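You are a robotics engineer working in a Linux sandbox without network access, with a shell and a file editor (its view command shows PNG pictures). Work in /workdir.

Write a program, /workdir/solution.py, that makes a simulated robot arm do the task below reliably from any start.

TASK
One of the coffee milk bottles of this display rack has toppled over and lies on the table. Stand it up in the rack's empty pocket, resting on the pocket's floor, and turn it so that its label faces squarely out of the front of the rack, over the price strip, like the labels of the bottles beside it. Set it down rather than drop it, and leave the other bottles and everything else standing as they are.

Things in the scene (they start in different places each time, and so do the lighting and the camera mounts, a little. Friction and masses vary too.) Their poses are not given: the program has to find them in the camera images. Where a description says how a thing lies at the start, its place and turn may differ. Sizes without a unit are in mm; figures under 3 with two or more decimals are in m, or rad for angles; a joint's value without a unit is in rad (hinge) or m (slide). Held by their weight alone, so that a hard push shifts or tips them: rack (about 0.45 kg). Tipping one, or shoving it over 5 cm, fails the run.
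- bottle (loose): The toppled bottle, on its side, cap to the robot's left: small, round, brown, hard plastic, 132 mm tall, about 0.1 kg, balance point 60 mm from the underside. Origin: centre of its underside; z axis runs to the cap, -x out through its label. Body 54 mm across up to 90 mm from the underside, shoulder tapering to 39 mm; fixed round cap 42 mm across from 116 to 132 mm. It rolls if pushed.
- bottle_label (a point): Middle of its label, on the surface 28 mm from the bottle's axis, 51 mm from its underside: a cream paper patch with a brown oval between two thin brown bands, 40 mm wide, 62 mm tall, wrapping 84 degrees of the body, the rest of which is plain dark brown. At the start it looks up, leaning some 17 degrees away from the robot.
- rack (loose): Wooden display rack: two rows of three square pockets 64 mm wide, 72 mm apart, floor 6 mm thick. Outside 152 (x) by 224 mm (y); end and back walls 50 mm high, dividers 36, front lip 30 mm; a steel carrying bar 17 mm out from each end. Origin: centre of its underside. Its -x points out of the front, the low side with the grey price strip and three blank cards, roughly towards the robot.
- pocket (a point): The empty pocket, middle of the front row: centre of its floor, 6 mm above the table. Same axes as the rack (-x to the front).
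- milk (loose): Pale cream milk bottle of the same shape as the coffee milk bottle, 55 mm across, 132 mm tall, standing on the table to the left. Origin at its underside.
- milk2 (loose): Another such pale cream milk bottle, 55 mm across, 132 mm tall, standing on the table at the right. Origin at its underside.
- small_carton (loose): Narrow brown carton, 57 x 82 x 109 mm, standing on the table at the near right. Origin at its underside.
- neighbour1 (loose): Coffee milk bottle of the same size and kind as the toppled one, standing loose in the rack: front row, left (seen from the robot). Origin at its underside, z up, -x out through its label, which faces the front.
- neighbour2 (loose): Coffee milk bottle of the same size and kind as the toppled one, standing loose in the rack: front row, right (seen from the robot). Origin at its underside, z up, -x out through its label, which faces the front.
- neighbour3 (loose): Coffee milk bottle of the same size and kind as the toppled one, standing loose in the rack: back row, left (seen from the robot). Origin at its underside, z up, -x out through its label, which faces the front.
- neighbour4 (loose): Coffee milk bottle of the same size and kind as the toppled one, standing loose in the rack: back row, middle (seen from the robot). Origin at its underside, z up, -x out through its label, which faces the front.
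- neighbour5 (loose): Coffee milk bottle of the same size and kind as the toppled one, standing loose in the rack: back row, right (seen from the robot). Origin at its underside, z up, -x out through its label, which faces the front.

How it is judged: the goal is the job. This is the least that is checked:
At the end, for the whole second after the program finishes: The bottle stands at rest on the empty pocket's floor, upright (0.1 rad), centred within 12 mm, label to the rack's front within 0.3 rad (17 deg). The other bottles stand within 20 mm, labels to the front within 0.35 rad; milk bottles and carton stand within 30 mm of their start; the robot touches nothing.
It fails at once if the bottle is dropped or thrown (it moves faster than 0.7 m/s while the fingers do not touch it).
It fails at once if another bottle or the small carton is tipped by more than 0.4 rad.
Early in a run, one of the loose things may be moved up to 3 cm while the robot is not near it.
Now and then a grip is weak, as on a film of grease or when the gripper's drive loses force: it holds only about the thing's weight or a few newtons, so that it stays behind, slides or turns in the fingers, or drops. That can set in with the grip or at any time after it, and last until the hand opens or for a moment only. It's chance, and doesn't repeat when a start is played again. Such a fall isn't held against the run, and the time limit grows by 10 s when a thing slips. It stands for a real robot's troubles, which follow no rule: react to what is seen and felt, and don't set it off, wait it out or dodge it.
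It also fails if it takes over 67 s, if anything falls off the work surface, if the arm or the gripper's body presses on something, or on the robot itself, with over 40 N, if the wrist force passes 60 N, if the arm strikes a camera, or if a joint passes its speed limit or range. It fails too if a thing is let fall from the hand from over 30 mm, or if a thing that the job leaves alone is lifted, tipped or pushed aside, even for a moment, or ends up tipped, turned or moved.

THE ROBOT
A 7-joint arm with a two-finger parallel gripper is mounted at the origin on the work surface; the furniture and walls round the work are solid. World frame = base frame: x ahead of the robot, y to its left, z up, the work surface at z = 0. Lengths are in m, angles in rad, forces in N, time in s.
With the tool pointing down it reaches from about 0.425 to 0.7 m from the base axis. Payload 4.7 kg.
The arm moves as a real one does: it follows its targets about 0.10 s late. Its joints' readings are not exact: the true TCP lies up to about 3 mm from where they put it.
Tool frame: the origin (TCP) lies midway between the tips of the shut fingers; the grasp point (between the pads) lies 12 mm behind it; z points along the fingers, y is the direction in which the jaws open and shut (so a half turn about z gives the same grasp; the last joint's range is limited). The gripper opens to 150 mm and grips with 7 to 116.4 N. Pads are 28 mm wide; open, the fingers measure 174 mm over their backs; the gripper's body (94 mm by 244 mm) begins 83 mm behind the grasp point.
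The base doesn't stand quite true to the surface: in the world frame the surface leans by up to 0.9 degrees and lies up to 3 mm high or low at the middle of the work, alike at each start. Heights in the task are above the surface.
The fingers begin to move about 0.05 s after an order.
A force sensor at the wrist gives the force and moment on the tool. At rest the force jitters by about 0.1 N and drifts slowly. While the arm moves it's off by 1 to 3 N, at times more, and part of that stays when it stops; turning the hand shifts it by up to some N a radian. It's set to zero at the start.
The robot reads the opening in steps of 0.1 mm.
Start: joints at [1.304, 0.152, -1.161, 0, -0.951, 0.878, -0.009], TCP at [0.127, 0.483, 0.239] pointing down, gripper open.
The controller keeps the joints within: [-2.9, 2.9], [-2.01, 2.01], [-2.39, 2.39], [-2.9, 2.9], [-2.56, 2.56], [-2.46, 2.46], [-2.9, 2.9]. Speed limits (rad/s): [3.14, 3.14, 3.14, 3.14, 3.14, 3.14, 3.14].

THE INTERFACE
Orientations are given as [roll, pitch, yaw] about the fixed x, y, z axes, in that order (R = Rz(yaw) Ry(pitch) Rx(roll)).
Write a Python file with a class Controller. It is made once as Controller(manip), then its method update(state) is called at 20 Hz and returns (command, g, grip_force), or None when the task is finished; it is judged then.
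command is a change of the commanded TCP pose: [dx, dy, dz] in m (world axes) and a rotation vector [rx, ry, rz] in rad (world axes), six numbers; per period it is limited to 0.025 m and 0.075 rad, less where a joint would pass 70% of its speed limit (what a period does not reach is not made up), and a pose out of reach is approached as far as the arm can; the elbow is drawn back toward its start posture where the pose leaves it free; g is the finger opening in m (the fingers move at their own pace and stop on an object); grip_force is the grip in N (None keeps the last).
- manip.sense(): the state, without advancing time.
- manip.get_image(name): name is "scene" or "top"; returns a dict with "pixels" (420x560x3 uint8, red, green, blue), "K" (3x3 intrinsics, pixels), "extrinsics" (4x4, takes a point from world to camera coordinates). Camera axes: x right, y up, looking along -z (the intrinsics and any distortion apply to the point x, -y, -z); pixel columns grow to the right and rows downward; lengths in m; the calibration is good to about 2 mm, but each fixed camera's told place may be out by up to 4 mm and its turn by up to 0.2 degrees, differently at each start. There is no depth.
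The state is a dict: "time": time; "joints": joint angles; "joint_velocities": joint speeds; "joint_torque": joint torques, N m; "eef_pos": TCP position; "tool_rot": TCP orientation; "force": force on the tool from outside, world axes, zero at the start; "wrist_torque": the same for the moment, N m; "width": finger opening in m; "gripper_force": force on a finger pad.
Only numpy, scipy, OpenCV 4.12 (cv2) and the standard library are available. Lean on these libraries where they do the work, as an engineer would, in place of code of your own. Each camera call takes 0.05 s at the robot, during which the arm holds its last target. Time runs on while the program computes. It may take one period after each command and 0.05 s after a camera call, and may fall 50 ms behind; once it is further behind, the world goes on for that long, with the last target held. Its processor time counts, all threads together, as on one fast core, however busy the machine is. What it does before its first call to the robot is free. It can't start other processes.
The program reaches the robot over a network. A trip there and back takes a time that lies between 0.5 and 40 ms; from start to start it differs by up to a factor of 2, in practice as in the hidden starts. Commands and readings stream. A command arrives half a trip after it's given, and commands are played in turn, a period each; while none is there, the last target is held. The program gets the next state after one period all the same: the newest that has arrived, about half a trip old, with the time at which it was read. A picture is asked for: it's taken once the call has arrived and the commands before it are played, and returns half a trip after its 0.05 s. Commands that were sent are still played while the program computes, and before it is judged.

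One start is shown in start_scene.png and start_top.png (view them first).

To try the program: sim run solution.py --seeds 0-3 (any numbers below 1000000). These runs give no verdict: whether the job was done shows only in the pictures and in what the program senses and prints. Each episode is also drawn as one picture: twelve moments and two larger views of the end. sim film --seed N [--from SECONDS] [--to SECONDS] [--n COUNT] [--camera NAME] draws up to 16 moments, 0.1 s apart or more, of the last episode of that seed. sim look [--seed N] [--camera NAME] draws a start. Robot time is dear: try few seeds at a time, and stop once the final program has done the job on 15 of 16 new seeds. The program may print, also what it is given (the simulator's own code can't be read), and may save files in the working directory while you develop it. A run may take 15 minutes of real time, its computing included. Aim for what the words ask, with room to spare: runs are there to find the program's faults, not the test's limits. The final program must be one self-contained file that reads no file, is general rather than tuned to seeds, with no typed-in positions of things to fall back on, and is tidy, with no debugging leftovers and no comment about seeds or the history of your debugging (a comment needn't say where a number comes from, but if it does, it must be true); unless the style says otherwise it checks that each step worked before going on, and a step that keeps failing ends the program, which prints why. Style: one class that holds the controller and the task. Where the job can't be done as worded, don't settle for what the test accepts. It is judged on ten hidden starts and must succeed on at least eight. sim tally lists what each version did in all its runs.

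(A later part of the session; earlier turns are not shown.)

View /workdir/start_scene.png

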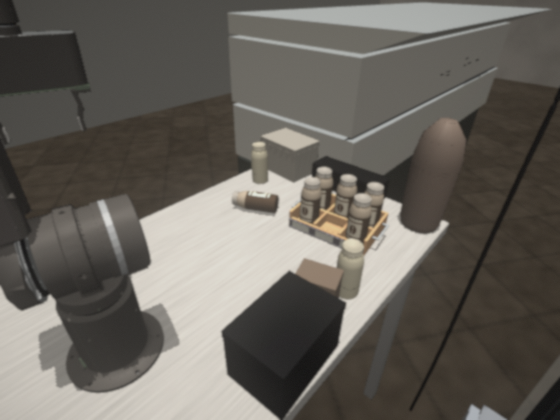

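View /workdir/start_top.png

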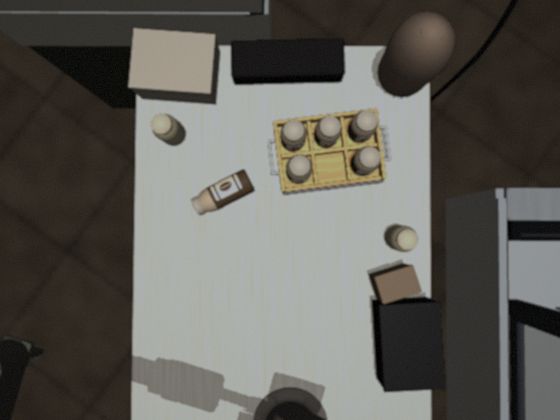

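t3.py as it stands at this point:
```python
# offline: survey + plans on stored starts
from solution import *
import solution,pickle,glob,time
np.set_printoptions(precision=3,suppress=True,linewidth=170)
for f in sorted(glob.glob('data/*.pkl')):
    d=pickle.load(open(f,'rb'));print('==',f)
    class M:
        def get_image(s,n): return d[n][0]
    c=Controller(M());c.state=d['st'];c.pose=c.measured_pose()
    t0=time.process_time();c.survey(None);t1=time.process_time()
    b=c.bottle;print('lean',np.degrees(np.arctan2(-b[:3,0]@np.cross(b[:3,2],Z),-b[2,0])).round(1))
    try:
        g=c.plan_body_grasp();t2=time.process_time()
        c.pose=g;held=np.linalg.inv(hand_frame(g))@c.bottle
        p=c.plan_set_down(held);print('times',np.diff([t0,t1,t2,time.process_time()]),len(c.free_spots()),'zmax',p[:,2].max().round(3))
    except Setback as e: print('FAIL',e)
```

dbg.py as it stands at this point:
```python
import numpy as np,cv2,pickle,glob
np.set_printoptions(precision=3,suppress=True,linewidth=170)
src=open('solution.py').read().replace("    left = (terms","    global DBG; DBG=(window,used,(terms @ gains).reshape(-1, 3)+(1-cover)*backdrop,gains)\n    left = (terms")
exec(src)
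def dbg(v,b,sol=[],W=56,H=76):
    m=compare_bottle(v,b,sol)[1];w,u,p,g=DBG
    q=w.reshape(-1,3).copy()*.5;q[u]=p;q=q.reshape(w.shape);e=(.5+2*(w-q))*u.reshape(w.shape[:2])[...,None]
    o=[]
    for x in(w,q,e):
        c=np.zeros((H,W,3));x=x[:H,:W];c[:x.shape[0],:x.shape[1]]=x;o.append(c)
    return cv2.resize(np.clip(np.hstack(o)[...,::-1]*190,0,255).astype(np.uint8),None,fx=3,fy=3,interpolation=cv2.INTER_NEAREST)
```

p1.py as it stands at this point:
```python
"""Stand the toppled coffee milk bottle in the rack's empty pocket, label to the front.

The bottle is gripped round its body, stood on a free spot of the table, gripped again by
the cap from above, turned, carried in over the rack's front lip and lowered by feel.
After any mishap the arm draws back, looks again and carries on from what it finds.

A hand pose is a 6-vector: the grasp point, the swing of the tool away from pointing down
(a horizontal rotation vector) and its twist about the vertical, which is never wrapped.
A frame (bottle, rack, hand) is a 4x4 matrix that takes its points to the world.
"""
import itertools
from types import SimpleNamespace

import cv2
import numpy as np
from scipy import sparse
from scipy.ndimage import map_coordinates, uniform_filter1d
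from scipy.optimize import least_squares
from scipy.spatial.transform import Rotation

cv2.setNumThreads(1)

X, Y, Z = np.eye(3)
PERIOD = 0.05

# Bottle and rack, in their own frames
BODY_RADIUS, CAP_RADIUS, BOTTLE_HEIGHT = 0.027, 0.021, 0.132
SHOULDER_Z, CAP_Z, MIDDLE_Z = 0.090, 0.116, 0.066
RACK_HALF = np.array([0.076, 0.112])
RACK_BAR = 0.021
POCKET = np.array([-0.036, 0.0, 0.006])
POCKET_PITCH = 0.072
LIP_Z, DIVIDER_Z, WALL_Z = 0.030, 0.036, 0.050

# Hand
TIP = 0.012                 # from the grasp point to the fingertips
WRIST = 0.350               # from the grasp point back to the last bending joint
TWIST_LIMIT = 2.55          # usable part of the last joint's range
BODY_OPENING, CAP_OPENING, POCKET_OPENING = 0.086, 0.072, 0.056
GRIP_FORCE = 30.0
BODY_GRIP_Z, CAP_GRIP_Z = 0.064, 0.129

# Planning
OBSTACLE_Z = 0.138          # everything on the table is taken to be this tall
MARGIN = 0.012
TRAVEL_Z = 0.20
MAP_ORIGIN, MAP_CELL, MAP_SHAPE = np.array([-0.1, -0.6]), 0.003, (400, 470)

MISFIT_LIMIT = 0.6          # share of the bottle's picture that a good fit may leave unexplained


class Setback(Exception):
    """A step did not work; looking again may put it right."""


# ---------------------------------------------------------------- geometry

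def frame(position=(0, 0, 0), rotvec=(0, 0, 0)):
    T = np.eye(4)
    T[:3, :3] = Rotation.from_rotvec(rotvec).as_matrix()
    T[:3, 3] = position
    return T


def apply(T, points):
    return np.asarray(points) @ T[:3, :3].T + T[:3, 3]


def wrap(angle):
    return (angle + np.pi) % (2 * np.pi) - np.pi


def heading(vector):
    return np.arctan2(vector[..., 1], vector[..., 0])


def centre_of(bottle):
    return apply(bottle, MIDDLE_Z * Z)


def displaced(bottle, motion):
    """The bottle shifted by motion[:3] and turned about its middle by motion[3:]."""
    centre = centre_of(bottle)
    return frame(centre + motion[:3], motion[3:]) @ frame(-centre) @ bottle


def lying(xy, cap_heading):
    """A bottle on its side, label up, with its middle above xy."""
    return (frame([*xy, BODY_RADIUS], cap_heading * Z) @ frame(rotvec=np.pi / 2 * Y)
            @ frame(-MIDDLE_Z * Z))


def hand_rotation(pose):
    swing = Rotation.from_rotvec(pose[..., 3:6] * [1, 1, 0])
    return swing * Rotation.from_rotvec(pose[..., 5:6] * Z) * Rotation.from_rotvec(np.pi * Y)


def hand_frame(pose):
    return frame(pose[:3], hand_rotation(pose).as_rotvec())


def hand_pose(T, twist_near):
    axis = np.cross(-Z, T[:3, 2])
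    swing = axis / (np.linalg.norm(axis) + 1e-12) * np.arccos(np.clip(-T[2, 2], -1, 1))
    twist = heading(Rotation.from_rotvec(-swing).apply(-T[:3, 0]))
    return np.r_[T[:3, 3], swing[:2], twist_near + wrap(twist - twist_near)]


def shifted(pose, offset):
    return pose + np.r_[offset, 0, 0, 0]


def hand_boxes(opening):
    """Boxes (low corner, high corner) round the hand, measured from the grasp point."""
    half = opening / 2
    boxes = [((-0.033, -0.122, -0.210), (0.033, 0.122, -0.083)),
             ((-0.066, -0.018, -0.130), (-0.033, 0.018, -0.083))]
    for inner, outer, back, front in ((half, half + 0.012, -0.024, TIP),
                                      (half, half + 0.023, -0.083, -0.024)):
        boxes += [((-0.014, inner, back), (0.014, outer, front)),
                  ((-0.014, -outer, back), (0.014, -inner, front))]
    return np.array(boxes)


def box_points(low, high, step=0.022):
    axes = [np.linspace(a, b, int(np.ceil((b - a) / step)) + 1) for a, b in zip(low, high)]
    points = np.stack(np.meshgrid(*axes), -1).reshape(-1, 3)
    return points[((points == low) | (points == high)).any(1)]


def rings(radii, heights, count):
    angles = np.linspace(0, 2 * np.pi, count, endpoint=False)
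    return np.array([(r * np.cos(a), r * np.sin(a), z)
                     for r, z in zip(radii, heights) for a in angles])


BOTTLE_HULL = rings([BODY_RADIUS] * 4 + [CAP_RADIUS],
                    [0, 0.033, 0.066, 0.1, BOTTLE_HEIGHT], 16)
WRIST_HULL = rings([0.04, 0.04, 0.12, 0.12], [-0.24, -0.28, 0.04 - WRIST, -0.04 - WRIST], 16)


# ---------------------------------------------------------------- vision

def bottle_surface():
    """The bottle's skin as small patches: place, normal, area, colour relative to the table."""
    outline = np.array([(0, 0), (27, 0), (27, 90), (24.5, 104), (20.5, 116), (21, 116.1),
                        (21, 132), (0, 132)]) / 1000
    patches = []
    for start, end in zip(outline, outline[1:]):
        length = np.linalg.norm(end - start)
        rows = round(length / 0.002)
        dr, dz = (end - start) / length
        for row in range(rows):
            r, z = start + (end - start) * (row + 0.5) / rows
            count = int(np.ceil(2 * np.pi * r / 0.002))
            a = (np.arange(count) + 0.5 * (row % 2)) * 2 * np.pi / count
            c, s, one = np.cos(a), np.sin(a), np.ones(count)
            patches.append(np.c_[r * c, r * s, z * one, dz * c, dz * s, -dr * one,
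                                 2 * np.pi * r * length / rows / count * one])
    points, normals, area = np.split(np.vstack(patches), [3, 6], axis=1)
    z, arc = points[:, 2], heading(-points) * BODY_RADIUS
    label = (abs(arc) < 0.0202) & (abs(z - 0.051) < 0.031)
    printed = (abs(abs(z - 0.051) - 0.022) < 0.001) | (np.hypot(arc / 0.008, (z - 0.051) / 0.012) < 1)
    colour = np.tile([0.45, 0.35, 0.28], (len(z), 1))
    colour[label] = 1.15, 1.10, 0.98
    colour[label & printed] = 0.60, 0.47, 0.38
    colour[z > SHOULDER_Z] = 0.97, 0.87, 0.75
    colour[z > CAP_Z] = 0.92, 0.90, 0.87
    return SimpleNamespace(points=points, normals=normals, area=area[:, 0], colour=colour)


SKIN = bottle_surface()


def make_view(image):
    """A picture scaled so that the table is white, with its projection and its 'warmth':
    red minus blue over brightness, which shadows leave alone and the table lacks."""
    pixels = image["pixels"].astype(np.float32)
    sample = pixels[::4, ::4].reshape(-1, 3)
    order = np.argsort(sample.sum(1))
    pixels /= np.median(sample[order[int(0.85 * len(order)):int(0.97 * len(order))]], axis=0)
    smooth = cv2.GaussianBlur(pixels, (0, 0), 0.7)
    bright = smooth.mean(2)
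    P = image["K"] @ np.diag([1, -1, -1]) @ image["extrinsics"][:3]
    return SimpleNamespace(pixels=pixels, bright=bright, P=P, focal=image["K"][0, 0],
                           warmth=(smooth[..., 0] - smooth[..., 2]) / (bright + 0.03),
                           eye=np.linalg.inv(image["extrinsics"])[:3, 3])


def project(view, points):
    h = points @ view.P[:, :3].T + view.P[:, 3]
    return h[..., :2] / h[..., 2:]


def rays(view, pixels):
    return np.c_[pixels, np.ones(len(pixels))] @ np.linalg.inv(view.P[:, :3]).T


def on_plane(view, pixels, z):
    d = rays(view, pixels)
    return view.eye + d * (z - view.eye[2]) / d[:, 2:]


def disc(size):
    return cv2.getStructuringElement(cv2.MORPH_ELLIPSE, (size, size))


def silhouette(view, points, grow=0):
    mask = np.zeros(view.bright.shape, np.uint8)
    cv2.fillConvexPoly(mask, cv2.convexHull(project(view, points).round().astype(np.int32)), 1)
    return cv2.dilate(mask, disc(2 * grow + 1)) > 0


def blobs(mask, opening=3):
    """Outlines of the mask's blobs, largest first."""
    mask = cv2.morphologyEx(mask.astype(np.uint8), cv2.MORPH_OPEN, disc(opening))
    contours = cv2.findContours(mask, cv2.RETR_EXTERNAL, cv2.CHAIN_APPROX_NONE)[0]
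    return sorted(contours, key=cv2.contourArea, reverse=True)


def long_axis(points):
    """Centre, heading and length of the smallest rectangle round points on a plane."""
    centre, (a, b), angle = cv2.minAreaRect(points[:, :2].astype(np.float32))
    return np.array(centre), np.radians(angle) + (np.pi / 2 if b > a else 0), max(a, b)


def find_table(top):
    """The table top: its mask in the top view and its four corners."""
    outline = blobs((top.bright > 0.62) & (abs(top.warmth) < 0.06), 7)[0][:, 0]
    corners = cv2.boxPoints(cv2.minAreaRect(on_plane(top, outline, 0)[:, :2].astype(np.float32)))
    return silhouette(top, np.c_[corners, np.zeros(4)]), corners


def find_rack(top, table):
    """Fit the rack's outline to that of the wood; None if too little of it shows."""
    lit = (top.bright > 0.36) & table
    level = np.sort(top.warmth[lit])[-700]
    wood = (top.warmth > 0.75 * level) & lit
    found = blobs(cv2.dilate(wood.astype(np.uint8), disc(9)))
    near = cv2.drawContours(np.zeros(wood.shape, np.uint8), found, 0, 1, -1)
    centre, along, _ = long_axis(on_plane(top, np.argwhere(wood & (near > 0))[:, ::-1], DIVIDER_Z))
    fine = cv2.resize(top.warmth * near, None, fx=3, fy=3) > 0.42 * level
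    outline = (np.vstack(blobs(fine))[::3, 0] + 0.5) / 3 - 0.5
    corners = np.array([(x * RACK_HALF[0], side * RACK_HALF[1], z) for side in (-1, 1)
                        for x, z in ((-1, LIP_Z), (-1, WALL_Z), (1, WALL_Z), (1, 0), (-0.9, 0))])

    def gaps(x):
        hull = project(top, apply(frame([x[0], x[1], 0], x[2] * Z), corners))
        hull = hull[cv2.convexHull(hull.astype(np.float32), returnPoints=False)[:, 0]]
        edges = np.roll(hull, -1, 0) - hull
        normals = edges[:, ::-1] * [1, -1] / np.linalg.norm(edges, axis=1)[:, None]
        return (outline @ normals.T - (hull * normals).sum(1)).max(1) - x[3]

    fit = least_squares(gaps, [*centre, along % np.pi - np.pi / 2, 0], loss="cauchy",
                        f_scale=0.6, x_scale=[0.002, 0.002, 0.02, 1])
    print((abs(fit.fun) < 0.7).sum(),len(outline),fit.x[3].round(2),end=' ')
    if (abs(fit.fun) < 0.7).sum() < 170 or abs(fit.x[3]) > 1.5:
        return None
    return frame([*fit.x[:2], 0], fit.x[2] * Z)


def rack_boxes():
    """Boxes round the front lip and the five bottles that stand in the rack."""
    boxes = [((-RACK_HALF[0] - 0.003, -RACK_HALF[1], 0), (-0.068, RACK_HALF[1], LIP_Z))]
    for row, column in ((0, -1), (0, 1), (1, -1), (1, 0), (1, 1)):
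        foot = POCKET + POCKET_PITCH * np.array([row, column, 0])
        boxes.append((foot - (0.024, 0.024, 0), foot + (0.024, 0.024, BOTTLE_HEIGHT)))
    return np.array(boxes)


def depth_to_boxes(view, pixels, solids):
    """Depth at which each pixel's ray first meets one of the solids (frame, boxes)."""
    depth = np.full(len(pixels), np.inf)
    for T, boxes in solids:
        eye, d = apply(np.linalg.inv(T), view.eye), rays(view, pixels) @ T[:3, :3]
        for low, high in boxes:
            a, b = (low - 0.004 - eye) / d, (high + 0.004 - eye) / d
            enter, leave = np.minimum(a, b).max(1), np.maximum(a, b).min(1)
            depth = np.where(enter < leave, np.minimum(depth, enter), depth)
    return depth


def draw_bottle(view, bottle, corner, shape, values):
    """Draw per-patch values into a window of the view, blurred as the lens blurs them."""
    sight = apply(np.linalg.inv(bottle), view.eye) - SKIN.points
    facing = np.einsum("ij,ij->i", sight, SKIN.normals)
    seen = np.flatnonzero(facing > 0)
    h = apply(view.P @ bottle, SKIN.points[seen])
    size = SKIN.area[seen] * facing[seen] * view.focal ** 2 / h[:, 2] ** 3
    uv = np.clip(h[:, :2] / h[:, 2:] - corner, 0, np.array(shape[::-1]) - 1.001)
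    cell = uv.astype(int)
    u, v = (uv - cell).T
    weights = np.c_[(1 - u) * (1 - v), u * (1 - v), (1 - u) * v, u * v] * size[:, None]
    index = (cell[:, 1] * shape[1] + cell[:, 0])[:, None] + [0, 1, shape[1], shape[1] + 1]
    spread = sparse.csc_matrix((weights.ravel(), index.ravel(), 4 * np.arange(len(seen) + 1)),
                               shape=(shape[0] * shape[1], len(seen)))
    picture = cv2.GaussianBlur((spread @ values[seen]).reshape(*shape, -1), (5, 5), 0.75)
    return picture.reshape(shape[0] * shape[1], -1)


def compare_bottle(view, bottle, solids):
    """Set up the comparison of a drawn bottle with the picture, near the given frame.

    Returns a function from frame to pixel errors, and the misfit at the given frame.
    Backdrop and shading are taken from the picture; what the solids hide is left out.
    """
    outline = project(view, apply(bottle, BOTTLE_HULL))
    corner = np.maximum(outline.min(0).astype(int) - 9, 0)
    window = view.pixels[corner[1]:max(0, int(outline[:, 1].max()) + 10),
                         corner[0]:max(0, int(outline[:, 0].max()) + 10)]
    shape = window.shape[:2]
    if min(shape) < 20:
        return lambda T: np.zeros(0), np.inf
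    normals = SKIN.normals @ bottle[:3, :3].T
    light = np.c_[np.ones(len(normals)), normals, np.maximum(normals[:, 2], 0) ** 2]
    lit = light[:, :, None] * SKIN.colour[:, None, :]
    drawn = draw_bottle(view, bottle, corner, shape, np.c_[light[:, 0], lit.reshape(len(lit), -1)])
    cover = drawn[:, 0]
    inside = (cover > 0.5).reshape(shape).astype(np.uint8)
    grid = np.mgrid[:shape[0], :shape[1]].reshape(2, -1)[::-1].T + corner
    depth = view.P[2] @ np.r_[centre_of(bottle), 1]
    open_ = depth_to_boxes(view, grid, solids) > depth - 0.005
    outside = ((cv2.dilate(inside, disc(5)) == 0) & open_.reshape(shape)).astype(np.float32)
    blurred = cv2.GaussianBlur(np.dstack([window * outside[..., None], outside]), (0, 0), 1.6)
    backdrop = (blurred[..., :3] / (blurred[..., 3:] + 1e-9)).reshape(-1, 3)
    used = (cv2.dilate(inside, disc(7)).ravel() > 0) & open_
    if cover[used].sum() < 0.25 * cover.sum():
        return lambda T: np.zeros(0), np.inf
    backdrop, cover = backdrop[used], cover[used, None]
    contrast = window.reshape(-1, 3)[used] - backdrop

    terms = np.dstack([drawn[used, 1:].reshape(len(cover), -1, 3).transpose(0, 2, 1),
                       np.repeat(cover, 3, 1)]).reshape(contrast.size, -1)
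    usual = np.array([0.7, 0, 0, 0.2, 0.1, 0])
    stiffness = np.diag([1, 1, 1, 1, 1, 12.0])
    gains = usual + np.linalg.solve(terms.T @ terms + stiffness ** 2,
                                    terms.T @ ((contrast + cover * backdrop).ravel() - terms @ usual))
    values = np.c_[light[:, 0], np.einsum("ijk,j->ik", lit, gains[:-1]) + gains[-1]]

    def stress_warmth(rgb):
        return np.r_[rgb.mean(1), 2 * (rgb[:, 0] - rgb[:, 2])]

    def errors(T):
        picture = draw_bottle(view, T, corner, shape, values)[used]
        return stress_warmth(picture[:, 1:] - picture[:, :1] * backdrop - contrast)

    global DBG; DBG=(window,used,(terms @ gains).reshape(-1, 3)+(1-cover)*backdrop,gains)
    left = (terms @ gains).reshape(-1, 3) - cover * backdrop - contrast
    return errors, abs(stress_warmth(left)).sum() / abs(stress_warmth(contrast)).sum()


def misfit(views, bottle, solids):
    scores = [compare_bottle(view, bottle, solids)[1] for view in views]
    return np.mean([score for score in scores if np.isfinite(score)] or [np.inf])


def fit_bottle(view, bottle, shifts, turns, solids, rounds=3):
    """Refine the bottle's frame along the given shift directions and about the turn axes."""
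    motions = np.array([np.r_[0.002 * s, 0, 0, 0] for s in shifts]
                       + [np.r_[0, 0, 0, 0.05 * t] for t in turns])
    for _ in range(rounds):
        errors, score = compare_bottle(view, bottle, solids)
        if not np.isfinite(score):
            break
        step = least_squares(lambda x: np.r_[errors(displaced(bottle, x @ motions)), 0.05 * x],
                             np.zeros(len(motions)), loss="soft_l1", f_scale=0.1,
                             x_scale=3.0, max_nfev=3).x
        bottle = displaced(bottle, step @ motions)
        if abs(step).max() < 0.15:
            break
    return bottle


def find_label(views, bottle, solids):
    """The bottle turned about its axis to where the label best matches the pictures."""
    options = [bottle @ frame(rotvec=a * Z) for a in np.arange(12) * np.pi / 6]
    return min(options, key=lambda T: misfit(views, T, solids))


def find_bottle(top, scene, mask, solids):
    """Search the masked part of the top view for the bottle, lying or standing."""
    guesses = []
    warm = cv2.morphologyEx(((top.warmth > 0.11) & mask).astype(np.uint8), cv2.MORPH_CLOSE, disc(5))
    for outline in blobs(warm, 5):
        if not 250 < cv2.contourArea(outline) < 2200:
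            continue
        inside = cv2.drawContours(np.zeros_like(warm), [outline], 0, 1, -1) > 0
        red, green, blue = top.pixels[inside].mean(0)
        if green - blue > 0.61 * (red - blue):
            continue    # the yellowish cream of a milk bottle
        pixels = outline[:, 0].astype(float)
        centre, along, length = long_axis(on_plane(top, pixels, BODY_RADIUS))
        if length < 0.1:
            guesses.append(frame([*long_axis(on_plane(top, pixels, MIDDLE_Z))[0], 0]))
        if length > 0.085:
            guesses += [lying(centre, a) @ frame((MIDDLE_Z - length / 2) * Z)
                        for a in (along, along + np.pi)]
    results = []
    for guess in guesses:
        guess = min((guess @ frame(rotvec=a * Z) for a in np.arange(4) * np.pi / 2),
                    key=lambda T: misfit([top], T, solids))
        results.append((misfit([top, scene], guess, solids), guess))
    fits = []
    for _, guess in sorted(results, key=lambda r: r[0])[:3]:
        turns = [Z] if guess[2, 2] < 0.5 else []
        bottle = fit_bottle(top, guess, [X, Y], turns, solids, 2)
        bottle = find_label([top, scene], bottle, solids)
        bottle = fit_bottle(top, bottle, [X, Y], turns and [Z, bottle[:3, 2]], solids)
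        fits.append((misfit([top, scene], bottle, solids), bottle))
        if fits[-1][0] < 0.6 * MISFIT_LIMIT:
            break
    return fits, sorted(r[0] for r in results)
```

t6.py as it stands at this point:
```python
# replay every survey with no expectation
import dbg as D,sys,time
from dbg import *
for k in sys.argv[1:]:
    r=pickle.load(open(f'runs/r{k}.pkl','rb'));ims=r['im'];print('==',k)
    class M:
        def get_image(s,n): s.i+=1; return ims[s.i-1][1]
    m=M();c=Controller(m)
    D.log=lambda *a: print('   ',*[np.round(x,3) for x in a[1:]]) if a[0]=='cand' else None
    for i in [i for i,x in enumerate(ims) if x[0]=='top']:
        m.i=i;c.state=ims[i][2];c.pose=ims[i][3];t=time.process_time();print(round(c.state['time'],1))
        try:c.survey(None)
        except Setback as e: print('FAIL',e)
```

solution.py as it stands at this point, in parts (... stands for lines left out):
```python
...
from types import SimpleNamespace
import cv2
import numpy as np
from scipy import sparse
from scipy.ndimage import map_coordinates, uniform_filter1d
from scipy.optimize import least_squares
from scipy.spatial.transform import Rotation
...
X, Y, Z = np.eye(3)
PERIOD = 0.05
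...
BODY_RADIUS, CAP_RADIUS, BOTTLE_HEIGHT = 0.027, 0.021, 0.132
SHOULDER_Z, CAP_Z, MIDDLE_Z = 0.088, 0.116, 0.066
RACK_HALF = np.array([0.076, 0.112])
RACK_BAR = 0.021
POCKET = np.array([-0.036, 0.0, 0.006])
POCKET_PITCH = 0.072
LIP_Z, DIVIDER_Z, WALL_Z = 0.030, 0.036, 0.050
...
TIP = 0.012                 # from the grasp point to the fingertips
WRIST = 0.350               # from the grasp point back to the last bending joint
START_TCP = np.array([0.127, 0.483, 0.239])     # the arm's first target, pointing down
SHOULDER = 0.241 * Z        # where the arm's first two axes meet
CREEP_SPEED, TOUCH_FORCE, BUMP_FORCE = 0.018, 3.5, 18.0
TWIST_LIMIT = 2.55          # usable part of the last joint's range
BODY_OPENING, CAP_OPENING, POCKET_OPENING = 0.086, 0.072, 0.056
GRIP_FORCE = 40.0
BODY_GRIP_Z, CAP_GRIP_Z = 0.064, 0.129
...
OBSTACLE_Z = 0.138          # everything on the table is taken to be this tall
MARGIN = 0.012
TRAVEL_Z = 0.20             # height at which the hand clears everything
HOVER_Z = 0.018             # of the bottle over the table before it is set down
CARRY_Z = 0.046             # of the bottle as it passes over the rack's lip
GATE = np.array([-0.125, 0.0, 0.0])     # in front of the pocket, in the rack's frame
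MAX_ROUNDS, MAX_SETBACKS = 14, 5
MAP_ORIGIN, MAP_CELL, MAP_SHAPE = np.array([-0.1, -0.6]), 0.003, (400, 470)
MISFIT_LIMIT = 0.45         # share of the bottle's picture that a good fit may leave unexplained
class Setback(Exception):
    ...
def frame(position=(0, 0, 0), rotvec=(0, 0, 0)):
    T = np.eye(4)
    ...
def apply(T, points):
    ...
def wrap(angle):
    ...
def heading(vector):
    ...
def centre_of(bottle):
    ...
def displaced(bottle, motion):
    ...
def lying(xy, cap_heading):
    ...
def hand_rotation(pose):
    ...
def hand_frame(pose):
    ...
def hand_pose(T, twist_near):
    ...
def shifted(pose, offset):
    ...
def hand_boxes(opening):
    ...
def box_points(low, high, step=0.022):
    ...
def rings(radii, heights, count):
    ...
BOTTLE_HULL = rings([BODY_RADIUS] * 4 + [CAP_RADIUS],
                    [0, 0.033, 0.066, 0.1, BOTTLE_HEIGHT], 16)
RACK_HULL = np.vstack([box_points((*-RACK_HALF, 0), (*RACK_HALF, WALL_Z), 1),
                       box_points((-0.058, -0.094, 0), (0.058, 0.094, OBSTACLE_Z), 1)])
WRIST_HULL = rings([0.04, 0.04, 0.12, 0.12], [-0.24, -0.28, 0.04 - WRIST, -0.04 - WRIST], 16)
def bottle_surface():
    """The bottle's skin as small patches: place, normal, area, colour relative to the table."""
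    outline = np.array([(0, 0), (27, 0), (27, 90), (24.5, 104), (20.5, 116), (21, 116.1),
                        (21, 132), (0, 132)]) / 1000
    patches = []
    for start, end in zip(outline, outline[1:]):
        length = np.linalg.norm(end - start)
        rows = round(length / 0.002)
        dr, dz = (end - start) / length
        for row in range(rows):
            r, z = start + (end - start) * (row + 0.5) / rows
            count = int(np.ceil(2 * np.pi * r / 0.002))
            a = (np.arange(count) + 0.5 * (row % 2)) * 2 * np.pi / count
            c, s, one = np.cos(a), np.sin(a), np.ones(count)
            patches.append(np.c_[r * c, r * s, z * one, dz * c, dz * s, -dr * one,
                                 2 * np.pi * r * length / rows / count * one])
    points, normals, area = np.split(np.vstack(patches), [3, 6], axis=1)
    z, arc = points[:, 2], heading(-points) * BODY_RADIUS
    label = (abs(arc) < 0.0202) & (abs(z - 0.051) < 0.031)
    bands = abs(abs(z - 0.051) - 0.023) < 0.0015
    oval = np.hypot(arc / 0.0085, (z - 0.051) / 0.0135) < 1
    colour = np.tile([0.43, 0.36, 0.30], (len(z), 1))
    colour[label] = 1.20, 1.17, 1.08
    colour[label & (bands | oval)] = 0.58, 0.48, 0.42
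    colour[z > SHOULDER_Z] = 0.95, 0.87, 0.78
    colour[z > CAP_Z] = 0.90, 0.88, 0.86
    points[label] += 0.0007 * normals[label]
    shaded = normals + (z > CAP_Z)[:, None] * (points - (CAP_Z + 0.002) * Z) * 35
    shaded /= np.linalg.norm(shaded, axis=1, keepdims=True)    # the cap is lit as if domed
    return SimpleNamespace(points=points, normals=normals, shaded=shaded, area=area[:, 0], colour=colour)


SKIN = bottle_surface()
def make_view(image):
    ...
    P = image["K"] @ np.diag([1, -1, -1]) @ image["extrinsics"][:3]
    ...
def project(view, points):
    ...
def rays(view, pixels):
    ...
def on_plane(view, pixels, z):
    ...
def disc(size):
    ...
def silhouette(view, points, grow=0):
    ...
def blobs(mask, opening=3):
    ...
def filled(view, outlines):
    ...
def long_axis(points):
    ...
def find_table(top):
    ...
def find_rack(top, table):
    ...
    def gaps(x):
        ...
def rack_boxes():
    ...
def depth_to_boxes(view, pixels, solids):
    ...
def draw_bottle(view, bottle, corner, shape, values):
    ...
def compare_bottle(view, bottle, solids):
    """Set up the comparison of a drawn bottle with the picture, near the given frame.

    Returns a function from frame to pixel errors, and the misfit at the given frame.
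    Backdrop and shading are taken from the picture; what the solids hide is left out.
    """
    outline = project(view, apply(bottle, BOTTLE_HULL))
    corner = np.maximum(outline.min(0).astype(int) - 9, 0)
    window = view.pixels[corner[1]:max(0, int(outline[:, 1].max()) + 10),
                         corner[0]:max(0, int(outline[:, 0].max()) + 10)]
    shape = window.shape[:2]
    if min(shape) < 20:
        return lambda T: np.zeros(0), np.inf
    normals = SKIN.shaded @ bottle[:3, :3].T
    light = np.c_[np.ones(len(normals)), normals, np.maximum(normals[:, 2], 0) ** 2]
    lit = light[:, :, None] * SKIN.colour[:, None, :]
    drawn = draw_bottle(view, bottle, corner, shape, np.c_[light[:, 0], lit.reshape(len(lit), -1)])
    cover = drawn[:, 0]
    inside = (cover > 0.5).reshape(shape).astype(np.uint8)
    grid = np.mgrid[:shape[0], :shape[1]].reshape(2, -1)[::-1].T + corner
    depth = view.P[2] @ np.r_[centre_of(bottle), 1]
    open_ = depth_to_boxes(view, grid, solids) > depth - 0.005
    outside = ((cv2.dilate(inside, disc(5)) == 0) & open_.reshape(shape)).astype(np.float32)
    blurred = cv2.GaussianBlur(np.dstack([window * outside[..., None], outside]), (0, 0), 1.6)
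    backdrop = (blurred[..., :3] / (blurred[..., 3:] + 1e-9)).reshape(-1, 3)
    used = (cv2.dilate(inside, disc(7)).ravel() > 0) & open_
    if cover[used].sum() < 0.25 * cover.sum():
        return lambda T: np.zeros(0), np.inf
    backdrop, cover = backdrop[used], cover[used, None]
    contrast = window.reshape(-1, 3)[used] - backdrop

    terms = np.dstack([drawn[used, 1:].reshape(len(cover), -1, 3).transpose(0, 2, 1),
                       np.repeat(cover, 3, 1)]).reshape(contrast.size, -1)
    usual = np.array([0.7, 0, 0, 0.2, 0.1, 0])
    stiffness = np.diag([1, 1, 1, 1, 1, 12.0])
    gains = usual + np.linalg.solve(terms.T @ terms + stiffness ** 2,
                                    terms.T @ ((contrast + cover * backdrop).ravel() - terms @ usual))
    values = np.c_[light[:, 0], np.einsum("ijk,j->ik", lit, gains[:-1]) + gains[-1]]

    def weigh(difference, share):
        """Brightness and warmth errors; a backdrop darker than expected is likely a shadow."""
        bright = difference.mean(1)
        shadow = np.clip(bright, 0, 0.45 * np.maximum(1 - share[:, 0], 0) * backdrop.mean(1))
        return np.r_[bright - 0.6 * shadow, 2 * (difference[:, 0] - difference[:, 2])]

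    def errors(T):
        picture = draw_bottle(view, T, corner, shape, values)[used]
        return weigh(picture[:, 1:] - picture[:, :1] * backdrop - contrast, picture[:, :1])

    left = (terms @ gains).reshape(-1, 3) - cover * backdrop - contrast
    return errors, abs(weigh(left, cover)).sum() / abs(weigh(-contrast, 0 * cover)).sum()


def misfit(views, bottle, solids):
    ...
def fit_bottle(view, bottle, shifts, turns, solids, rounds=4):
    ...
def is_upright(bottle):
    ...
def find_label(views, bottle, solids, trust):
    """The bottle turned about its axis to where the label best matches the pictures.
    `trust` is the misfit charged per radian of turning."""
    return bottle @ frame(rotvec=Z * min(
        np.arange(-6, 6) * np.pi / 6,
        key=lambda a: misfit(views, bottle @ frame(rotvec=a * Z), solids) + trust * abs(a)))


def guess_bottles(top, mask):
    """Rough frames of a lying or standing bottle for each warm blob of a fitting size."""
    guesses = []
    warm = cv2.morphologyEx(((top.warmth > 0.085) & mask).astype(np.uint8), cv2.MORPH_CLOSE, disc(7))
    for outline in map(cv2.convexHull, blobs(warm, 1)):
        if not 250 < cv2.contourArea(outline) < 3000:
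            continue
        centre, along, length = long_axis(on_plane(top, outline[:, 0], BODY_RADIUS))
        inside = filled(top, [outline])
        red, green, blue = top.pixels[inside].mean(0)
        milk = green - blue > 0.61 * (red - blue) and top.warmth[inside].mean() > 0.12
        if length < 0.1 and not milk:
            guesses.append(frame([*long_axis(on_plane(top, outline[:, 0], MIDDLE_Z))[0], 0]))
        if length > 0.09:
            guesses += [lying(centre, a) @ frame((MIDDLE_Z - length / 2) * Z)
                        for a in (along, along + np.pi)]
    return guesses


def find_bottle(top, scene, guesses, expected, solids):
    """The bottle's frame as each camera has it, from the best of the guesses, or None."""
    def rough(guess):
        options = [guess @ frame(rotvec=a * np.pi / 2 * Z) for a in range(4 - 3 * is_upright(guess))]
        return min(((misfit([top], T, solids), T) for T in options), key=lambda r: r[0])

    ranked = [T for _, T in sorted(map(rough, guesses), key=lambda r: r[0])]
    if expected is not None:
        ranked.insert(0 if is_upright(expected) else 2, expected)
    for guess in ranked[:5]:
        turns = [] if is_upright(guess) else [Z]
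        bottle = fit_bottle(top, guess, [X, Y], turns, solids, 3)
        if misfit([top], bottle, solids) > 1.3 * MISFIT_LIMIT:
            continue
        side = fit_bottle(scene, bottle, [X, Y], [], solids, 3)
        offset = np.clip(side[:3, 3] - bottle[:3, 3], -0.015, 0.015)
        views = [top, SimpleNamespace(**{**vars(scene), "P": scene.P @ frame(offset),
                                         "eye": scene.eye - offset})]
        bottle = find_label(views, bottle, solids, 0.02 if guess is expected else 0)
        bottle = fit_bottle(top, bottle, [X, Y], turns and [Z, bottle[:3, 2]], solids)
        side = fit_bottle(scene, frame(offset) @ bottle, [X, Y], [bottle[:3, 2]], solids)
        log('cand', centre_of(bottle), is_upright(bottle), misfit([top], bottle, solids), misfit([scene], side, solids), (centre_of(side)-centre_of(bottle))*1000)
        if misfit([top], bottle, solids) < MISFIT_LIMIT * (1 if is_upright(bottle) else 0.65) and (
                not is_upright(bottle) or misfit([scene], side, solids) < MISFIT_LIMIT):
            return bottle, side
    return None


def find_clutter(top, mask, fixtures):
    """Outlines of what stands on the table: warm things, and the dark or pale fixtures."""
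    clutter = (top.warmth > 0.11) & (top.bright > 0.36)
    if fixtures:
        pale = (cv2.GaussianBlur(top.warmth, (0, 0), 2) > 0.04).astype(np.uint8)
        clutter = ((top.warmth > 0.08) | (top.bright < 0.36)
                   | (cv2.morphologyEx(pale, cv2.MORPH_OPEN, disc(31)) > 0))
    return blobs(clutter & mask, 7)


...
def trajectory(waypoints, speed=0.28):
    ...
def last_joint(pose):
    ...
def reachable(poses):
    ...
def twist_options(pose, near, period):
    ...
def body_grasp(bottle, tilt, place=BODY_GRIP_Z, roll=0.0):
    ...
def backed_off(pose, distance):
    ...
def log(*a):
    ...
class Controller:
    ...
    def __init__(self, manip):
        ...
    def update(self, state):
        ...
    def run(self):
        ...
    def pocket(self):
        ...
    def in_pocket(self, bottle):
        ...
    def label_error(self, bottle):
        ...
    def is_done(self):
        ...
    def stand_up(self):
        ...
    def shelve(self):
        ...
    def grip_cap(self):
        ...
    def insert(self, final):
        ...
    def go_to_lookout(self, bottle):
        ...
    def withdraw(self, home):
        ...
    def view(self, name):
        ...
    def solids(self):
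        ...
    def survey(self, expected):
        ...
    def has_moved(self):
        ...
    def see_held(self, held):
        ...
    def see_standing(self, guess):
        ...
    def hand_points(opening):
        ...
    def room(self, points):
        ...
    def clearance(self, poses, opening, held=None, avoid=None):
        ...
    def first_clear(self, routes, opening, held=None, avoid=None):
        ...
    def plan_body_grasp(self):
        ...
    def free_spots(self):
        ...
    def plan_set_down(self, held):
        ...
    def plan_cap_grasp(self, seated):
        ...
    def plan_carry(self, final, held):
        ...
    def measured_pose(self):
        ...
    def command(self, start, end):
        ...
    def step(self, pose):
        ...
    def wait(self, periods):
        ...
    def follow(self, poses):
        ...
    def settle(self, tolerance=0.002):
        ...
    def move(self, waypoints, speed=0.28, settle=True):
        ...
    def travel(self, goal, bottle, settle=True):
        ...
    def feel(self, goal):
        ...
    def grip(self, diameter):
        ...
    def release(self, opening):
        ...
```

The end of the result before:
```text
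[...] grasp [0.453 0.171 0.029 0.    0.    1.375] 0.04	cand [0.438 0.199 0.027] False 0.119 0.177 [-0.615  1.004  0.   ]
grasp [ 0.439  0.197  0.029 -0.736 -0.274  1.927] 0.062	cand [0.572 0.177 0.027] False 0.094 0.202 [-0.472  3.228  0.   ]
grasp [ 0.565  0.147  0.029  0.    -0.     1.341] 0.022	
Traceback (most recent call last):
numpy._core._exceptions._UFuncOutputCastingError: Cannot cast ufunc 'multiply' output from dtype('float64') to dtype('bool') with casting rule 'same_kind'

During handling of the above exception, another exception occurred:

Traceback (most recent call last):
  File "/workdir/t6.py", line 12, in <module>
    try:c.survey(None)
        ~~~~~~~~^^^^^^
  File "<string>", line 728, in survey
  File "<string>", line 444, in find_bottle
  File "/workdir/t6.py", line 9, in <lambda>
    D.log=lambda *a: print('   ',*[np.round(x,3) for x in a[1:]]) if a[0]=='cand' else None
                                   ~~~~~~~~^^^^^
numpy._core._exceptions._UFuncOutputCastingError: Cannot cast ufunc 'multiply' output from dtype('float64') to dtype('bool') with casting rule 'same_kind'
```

```bash
cd /workdir; python3 - <<'E'
s=open('solution.py').read()
def rep(a,b,n=1):
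    global s
    assert s.count(a)>=1,a
    s=s.replace(a,b)
def between(a,b,new):
    global s
    i=s.index(a);j=s.index(b,i);s=s[:i]+new+s[j:]
between("        inside = filled(top, [outline])","            guesses.append(frame","        if length < 0.1:\n")
rep("def guess_bottles(",'''def looks_like_coffee(view, bottle, solids):
    """Whether the body is dark brown next to a pale shoulder, as far as either can be seen."""
    sight = apply(np.linalg.inv(bottle), view.eye) - SKIN.points
    facing = np.einsum("ij,ij->i", sight, SKIN.normals) > 0.45 * np.linalg.norm(sight, axis=1)
    samples = []
    for part in (SKIN.plain, abs(SKIN.points[:, 2] - 0.1) < 0.007):
        pixels = project(view, apply(bottle, SKIN.points[part & facing]))
        pixels = pixels[depth_to_boxes(view, pixels, solids) > depth_of(view, bottle)]
        if len(pixels) < 25:
            return True
        samples.append([np.median(map_coordinates(layer, pixels.T[::-1], order=1))
                        for layer in (view.bright, view.warmth)])
    (body, warmth), (shoulder, _) = samples
    log('   coffee', body / shoulder, warmth)
    return body < 0.72 * shoulder and warmth > 0.12


def guess_bottles(''')
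rep("def rays(",'''def depth_of(view, bottle):
    return view.P[2] @ np.r_[centre_of(bottle), 1] - 0.005


def rays(''')
between("    depth = view.P[2] @ np.r_","    outside = ","    open_ = depth_to_boxes(view, grid, solids) > depth_of(view, bottle)\n")
rep("shaded=shaded, area=area[:, 0], colour=colour)","shaded=shaded, area=area[:, 0],\n                           colour=colour, plain=~label & (z > 0) & (z < SHOULDER_Z - 0.004))")
between("def find_bottle(","def find_clutter",'''def find_bottle(top, scene, guesses, expected, solids):
    """The bottle's frame as each camera has it, from the best of the guesses, or None."""
    def rough(guess):
        options = [guess @ frame(rotvec=a * np.pi / 2 * Z) for a in range(1 if is_upright(guess) else 4)]
        return min(((misfit([top], T, solids), T) for T in options), key=lambda r: r[0])

    ranked = [T for _, T in sorted(map(rough, guesses), key=lambda r: r[0])]
    ranked = [T for T in ranked if looks_like_coffee(scene if is_upright(T) else top, T, solids)]
    if expected is not None:
        ranked.insert(0 if is_upright(expected) else 1, expected)
    for guess in ranked[:4]:
        upright = is_upright(guess)
        bottle = fit_bottle(top, guess, [X, Y], [] if upright else [Z], solids, 3)
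        if misfit([top], bottle, solids) > MISFIT_LIMIT:
            continue
        side = fit_bottle(scene, bottle, [X, Y], [], solids, 3)
        offset = np.clip(side[:3, 3] - bottle[:3, 3], -0.015, 0.015)
        aligned = SimpleNamespace(**{**vars(scene), "P": scene.P @ frame(offset), "eye": scene.eye - offset})
        bottle = find_label([top, aligned], bottle, solids, 0.02 if guess is expected else 0)
        bottle = fit_bottle(top, bottle, [X, Y], [] if upright else [Z, bottle[:3, 2]], solids, 6)
        side = fit_bottle(scene, frame(offset) @ bottle, [X, Y], [bottle[:3, 2]], solids)
        log('cand', centre_of(bottle), int(upright), misfit([top], bottle, solids), misfit([scene], side, solids), (centre_of(side)-centre_of(bottle))*1000)
        view, seen = (scene, side) if upright else (top, bottle)
        if (misfit([top], bottle, solids) < 0.75 * MISFIT_LIMIT
                and not MISFIT_LIMIT < misfit([view], seen, solids) < np.inf
                and looks_like_coffee(view, seen, solids)):
            return bottle, side
    return None


''')
open('solution.py','w').write(s)
E
sed -i "s/if a\[0\]=='cand'/if a[0]=='cand' or 'coffee' in a[0]/; s/print('   ',\(.*\)\]) if/print('  |',\1],end='') if/; s/print(round(c.state\['time'\],1))/print('\\\\n',round(c.state['time'],1),end='')/" t6.py
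OMP_NUM_THREADS=1 python3 t6.py 76363 85239 39534 52798 32450;  OMP_NUM_THREADS=1 python3 t3.py | grep -e == -e cand -e FAIL -e coffee -e times | tr -d '\n' | sed 's/==/\n/g; s/coffee/|/g'
cat > t7.py <<'E'
from dbg import *
d=pickle.load(open('data/t12679.pkl','rb'))
class M:
    def get_image(s,n): return d[n][0]
c=Controller(M());c.state=d['st'];c.pose=c.measured_pose();c.survey(None)
for roll in(0,.2,-.2):
  for pl in(.064,.035):
    print(roll,pl,np.array([[c.clearance(g,.086)[0] for g in twist_options(hand_pose(body_grasp(c.bottle,np.radians(t),pl,roll),0),1,np.pi)[:1]] for t in range(-50,60,10)]).ravel())
cv2.imwrite('t.png',cv2.resize(np.clip(c.distances*3000,0,255).astype(np.uint8)[::-1,::-1],None,fx=2,fy=2))
E
python3 t7.py
```

```text
== 76363

 0.0  | 0.867 0.106  | 0.442 0.308  | 0.934 0.103  | 0.611 0.247  | 0.932 0.18  | 1.091 0.181  | 0.817 0.246  | 1.982 0.178  | 0.498 0.025  | 1.46 0.41  | [0.456 0.107 0.027] 0 0.102 0.247 [-2.939 -0.889 -0.   ]  | 0.421 0.334
 2.9  | 0.446 0.297  | 0.932 0.1  | 1.963 0.173  | 1.461 0.404  | [0.456 0.107 0.027] 0 0.109 0.254 [-2.986 -0.904  0.   ]  | 0.425 0.328
 7.0  | 0.448 0.3  | 0.93 0.105  | 2.0 0.173  | 1.459 0.408  | [0.459 0.09  0.027] 0 0.111 0.238 [-2.757 -0.637 -0.   ]  | 0.426 0.326
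 21.1  | 0.568 0.127  | 0.93 0.106  | 1.462 0.406  | [0.464 0.055 0.066] 1 0.155 0.183 [-1.705 -0.17   0.   ]  | 0.575 0.128
 36.2  | 0.576 0.172  | 0.933 0.104  | [ 0.564 -0.086  0.072] 1 0.208 0.161 [-2.467 -0.839  0.   ]  | 0.566 0.175== 85239

 0.0  | 0.842 0.12  | 0.421 0.353  | 0.506 0.205  | 0.848 0.173  | 1.074 0.176  | 0.301 -0.041  | 1.747 0.165  | 1.259 0.429  | [0.553 0.249 0.027] 0 0.092 0.178 [ 1.266 -6.808 -0.   ]  | 0.407 0.356
 2.6  | 0.422 0.356  | 1.744 0.165  | 1.22 0.34  | [0.553 0.249 0.027] 0 0.092 0.184 [ 1.234 -6.808  0.   ]  | 0.406 0.357
 10.0  | 0.406 0.35  | 1.431 0.174  | 1.225 0.336  | [0.576 0.239 0.027] 0 0.093 0.207 [ 1.113 -7.021  0.   ]  | 0.4 0.357
 22.2  | 0.433 0.335  | 1.78 0.18  | 1.226 0.343  | [0.452 0.236 0.027] 0 0.089 0.187 [ 1.133 -7.525  0.   ]  | 0.422 0.355
 34.4  | 0.372 0.281  | 1.224 0.345  | [0.439 0.142 0.066] 1 0.157 0.156 [ 3.015 -5.397  0.   ]  | 0.372 0.276
 49.9  | 0.711 0.153  | [ 0.546 -0.074  0.072] 1 0.154 0.155 [ 3.736 -6.865  0.   ]  | 0.465 0.248== 39534

 0.0  | 0.395 0.329  | 0.873 0.117  | 0.915 0.117  | 1.062 0.246  | 1.575 0.247  | 1.201 0.187  | 0.95 0.187  | 1.391 0.142  | 1.105 0.439  | [0.382 0.266 0.027] 0 0.13 0.192 [-9.251 -2.297  0.   ]  | 0.391 0.352
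 2.6  | 0.682 0.319  | 1.146 0.17  | 1.102 0.433  | [0.397 0.275 0.027] 0 0.289 0.39 [-8.993 -2.43   0.   ]  | 0.633 0.34
 6.6  | 0.404 0.315  | 1.666 0.156  | 1.1 0.437  | [0.396 0.276 0.027] 0 0.19 0.236 [-9.083 -0.541  0.   ]  | 0.342 0.323
 19.4  | 0.419 0.242  | 1.101 0.434  | [0.406 0.098 0.066] 1 0.2 0.151 [-7.036  0.831  0.   ]  | 0.426 0.265
 33.8  | 0.424 0.268  | [0.532 0.032 0.072] 1 0.186 0.179 [-8.133 -0.538  0.   ]  | 0.456 0.261== 52798

 0.0  | 0.765 0.11  | 0.8 0.112  | 0.446 0.325  | 0.613 0.229  | 0.811 0.185  | 1.891 0.179  | 0.624 0.228  | 0.438 -0.015  | 1.226 0.184  | 1.619 0.098  | [0.541 0.128 0.027] 0 0.115 0.199 [-4.953  0.541  0.   ]  | 0.438 0.339
 2.9  | 0.454 0.315  | 1.905 0.174  | 1.221 0.103  | [0.561 0.12  0.027] 0 0.124 0.201 [-4.748  0.635 -0.   ]  | 0.439 0.335
 14.1  | 0.481 0.265  | 1.828 0.175  | 1.214 0.106  | [0.454 0.081 0.027] 0 0.119 0.188 [-4.27   0.988  0.   ]  | 0.458 0.324
 25.9  | 0.376 0.232  | 1.216 0.107  | [0.46  0.055 0.066] 1 0.143 0.163 [-0.623  4.514  0.   ]  | 0.348 0.261
 41.1  | 0.573 0.153  | [ 0.556 -0.159  0.072] 1 0.2 0.193 [-1.213  4.975  0.   ]  | 0.428 0.214== 32450

 0.0  | 0.83 0.103  | 0.871 0.11  | 0.42 0.346  | 0.707 0.194  | 0.789 0.15  | 1.362 0.15  | 1.352 0.196  | 1.723 0.401  | [0.387 0.275 0.027] 0 0.177 0.239 [-3.662 -2.821  0.   ]  | 0.408 0.376
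 2.6  | 0.418 0.347  | 1.352 0.15  | 1.721 0.403  | [0.387 0.275 0.027] 0 0.179 0.233 [-3.673 -2.845  0.   ]  | 0.409 0.375
 6.7  | 0.41 0.369  | 1.458 0.148  | 1.726 0.403  | [0.405 0.267 0.027] 0 0.19 0.246 [-3.542 -2.947 -0.   ]  | 0.407 0.377
 18.5  | 0.506 0.119  | 1.72 0.397FAIL the bottle is not to be seen

 32.6  | 0.79 0.162FAIL the bottle is not to be seen

 data/s0.pkl   | 0.865 0.107   | 0.442 0.308   | 0.932 0.104   | 0.611 0.247   | 0.932 0.18   | 1.091 0.181   | 0.817 0.246   | 1.982 0.178   | 0.499 0.023   | 1.456 0.411cand [0.456 0.107 0.027] 0 0.102 0.25 [-2.932 -0.882  0.   ]   | 0.421 0.334times [0.862 0.002 0.015] 43 zmax 0.082
 data/s1.pkl   | 0.834 0.116   | 0.421 0.353   | 0.504 0.201   | 0.848 0.173   | 1.074 0.176   | 0.303 -0.041   | 1.747 0.165   | 1.264 0.419cand [0.553 0.249 0.027] 0 0.092 0.183 [ 1.297 -6.793  0.   ]   | 0.407 0.356times [0.686 0.013 0.02 ] 31 zmax 0.047
 data/s2.pkl   | 0.763 0.11   | 0.792 0.112   | 0.446 0.325   | 0.613 0.229   | 0.811 0.185   | 1.891 0.179   | 0.624 0.228   | 0.435 -0.011   | 1.226 0.184   | 1.65 0.098cand [0.541 0.128 0.027] 0 0.115 0.198 [-4.948  0.56   0.   ]   | 0.438 0.339times [0.805 0.012 0.028] 47 zmax 0.047
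 data/s3.pkl   | 0.395 0.329   | 0.876 0.117   | 0.915 0.118   | 1.062 0.246   | 1.575 0.247   | 1.201 0.187   | 0.95 0.187   | 1.391 0.142   | 1.105 0.438cand [0.382 0.266 0.027] 0 0.13 0.191 [-9.254 -2.31   0.   ]   | 0.391 0.352times [0.762 0.002 0.013] 24 zmax 0.082
 data/s4.pkl   | 0.8 0.23   | 0.423 0.378   | 0.653 0.2   | 1.236 0.115   | 3.228 0.261   | 1.268 0.154   | 0.656 0.261   | 1.397 0.204   | 0.998 0.07   | 2.066 0.413cand [0.639 0.193 0.066] 1 0.24 0.251 [-0.655 -3.303  0.   ]FAIL there is no room to grip the bottle
 data/s5.pkl   | 0.827 0.104   | 0.859 0.11   | 0.42 0.346   | 0.707 0.194   | 0.788 0.154   | 1.362 0.15   | 1.352 0.196   | 1.727 0.403cand [0.387 0.275 0.027] 0 0.177 0.234 [-3.69  -2.847  0.   ]   | 0.408 0.376times [0.783 0.002 0.013] 27 zmax 0.082
 data/t10386.pkl   | 0.556 0.189   | 0.922 0.104   | 0.733 0.159   | 0.625 0.21   | 0.789 0.172   | 1.196 0.175   | 1.556 0.144   | 1.042 0.211   | 0.555 0.015   | 1.365 0.399cand [0.423 0.192 0.027] 0 0.094 0.284 [0.023 1.507 0.   ]   | 0.551 0.203times [0.854 0.002 0.015] 37 zmax 0.082
 data/t10523.pkl   | 0.884 0.108   | 0.526 0.166   | 0.613 0.207   | 0.921 0.105   | 0.934 0.156   | 1.078 0.207   | 1.591 0.13   | 0.524 -0.008   | 1.065 0.174   | 1.134 0.394cand [0.554 0.138 0.027] 0 0.147 0.3 [1.229 4.301 0.   ]   | 0.522 0.175times [0.767 0.013 0.028] 48 zmax 0.047
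 data/t12679.pkl   | 0.396 0.358   | 0.777 0.1   | 0.796 0.103   | 0.617 0.24   | 0.866 0.178   | 0.638 0.239   | 1.226 0.18   | 0.408 -0.008   | 1.901 0.181   | 1.513 0.376cand [0.568 0.252 0.027] 0 0.119 0.244 [-0.773 -8.312  0.   ]   | 0.401 0.357times [0.909 0.107 0.013] 35 zmax 0.082
 data/t19637.pkl   | 0.858 0.097   | 0.435 0.319   | 0.823 0.177   | 0.627 0.188   | 1.826 0.165   | 2.16 0.251   | 2.694 0.247   | 1.467 0.19   | 1.518 0.095cand [0.526 0.117 0.027] 0 0.186 0.387 [-9.217 -3.393 -0.   ]   | 0.428 0.347times [0.815 0.012 0.022] 40 zmax 0.047
 data/t38205.pkl   | 0.864 0.151   | 0.864 0.106   | 0.425 0.343   | 0.624 0.209   | 2.502 0.272   | 1.002 0.153   | 0.782 0.273   | 1.431 0.214   | 1.289 0.378cand [0.396 0.195 0.027] 0 0.217 0.336 [ 0.251 -0.638  0.   ]   | 0.422 0.375times [0.751 0.002 0.018] 54 zmax 0.082
 data/t3883.pkl   | 0.705 0.118   | 0.448 0.312   | 0.686 0.198   | 1.856 0.177   | 0.743 0.107   | 3.366 0.255   | 1.974 0.257   | 1.334 0.201   | 1.459 0.427cand [0.449 0.122 0.027] 0 0.132 0.272 [-7.062 -3.23   0.   ]   | 0.431 0.357times [0.78  0.002 0.02 ] 67 zmax 0.082
 data/t41913.pkl   | 0.467 0.323   | 0.765 0.102   | 0.853 0.106   | 0.632 0.231   | 1.734 0.176   | 0.496 0.019   | 1.643 0.23   | 1.383 0.183   | 0.793 0.172   | 1.254 0.383cand [0.47  0.128 0.027] 0 0.123 0.229 [-1.303 -1.863 -0.   ]   | 0.46 0.345times [0.865 0.002 0.013] 36 zmax 0.082
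 data/t42651.pkl   | 0.421 0.359   | 0.722 0.115   | 0.771 0.102   | 0.72 0.186   | 0.499 0.212   | 1.24 0.187   | 1.77 0.178   | 1.154 0.238   | 0.636 0.24   | 1.621 0.419cand [0.402 0.273 0.027] 0 0.154 0.293 [-4.161 -8.659  0.   ]   | 0.419 0.363times [1.013 0.003 0.015] 28 zmax 0.082
 data/t55827.pkl   | 0.552 0.182   | 0.788 0.116   | 0.785 0.116   | 0.608 0.228   | 1.636 0.143   | 0.737 0.181   | 0.271 -0.045   | 1.178 0.228   | 1.351 0.184   | 1.429 0.456cand [0.441 0.115 0.027] 0 0.119 0.532 [-8.918 -6.263  0.   ]   | 0.541 0.207times [0.93  0.002 0.015] 27 zmax 0.082
 data/t60873.pkl   | 0.33 0.345   | 0.857 0.102   | 0.848 0.184   | 0.862 0.182   | 0.894 0.231   | 1.269 0.231   | 1.268 0.185   | 1.936 0.181   | 1.33 0.392cand [0.554 0.231 0.027] 0 0.096 0.301 [-4.283  1.324  0.   ]   | 0.335 0.351times [0.955 0.025 0.03 ] 45 zmax 0.047
 data/t61972.pkl   | 0.531 0.205   | 0.826 0.162   | 0.835 0.112   | 0.905 0.153   | 1.11 0.164   | 1.697 0.209   | 0.527 0.2   | 2.02 0.204   | 1.439 0.143   | 1.609 0.464cand [0.394 0.273 0.027] 0 0.109 0.16 [-6.139 -1.717  0.   ]   | 0.525 0.215times [0.993 0.003 0.013] 16 zmax 0.082
 data/t63326.pkl   | 0.396 0.018   | 0.829 0.114   | 0.396 0.354   | 0.616 0.186   | 1.214 0.188   | 1.687 0.164   | 0.461 0.198   | 1.142 0.354cand [0.527 0.217 0.027] 0 0.161 0.241 [-7.708  2.488  0.   ]   | 0.387 0.367times [0.814 0.024 0.027] 37 zmax 0.047
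 data/t63406.pkl   | 0.546 0.164   | 0.892 0.109   | 0.951 0.113   | 0.985 0.153   | 0.962 0.198   | 1.539 0.14   | 1.684 0.218   | 2.044 0.211   | 1.078 0.171   | 1.018 0.009   | 0.946 0.015   | 1.456 0.422cand [0.392 0.214 0.027] 0 0.117 0.216 [ 1.18  -1.265  0.   ]   | 0.519 0.183times [0.951 0.002 0.019] 48 zmax 0.082
 data/t65222.pkl   | 0.416 0.328   | 0.943 0.117   | 0.759 0.186   | 0.988 0.183   | 0.879 0.25   | 1.097 0.25   | 1.972 0.181   | 0.701 -0.043   | 0.939 0.184   | 1.066 0.459cand [0.522 0.117 0.027] 0 0.102 0.184 [-1.558 -1.741 -0.   ]   | 0.343 0.333times [1.032 0.02  0.034] 51 zmax 0.047
 data/t688.pkl   | 0.991 0.087   | 0.582 0.164   | 0.825 0.12   | 1.008 0.081   | 0.636 0.23   | 0.766 0.118   | 0.786 0.162   | 1.411 0.137   | 1.254 0.23   | 0.423 -0.035   | 1.104 0.184   | 1.799 0.419cand [0.412 0.135 0.027] 0 0.158 0.219 [-1.199 -6.111  0.   ]   | 0.565 0.179times [0.983 0.002 0.016] 31 zmax 0.082
 data/t81655.pkl   | 0.779 0.113   | 0.42 0.323   | 0.808 0.112   | 0.57 0.251   | 0.773 0.181   | 1.032 0.25   | 0.535 -0.03   | 1.721 0.159   | 1.175 0.185   | 1.304 0.442cand [0.454 0.173 0.027] 0 0.157 0.24 [1.351 2.795 0.   ]   | 0.403 0.354times [0.907 0.013 0.022] 24 zmax 0.047
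 data/t89287.pkl   | 0.589 0.152   | 0.869 0.117   | 0.839 0.186   | 0.577 0.243   | 1.541 0.133   | 1.745 0.244   | 0.391 -0.021   | 0.485 0.133   | 0.952 0.137   | 1.528 0.444cand [0.438 0.199 0.027] 0 0.119 0.177 [-0.599  0.994  0.   ]   | 0.579 0.167times [0.856 0.002 0.014] 24 zmax 0.082
 data/t92439.pkl   | 0.535 0.337   | 0.948 0.119   | 0.314 0.067   | 1.689 0.171   | 1.508 0.205   | 0.886 0.202   | 1.327 0.168   | 0.447 0.169   | 1.078 0.414cand [0.572 0.177 0.027] 0 0.094 0.202 [-0.472  3.228  0.   ]   | 0.54 0.346times [0.888 0.029 0.027] 44 zmax 0.047survey 0.0 rack [ 0.555 -0.072] -0.25
   coffee 0.396 0.358
   coffee 0.777 0.1
   coffee 0.796 0.103
   coffee 0.617 0.24
   coffee 0.866 0.178
   coffee 0.638 0.239
   coffee 1.226 0.18
   coffee 0.408 -0.008
   coffee 1.901 0.181
   coffee 1.513 0.376
cand [0.568 0.252 0.027] 0 0.119 0.244 [-0.773 -8.312  0.   ]
   coffee 0.401 0.357
clutter [(2209, 404.0, 67.0), (1851, 299.0, 406.0), (1299, 378.0, 263.0), (653, 164.0, 122.0), (600, 414.0, 212.0)]
0 0.064 [0.    0.    0.    0.    0.    0.    0.    0.    0.    0.002 0.004]
0 0.035 [0. 0. 0. 0. 0. 0. 0. 0. 0. 0. 0.]
0.2 0.064 [0. 0. 0. 0. 0. 0. 0. 0. 0. 0. 0.]
0.2 0.035 [0. 0. 0. 0. 0. 0. 0. 0. 0. 0. 0.]
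-0.2 0.064 [0. 0. 0. 0. 0. 0. 0. 0. 0. 0. 0.]
-0.2 0.035 [0.    0.    0.    0.002 0.    0.    0.    0.    0.    0.    0.   ]
```

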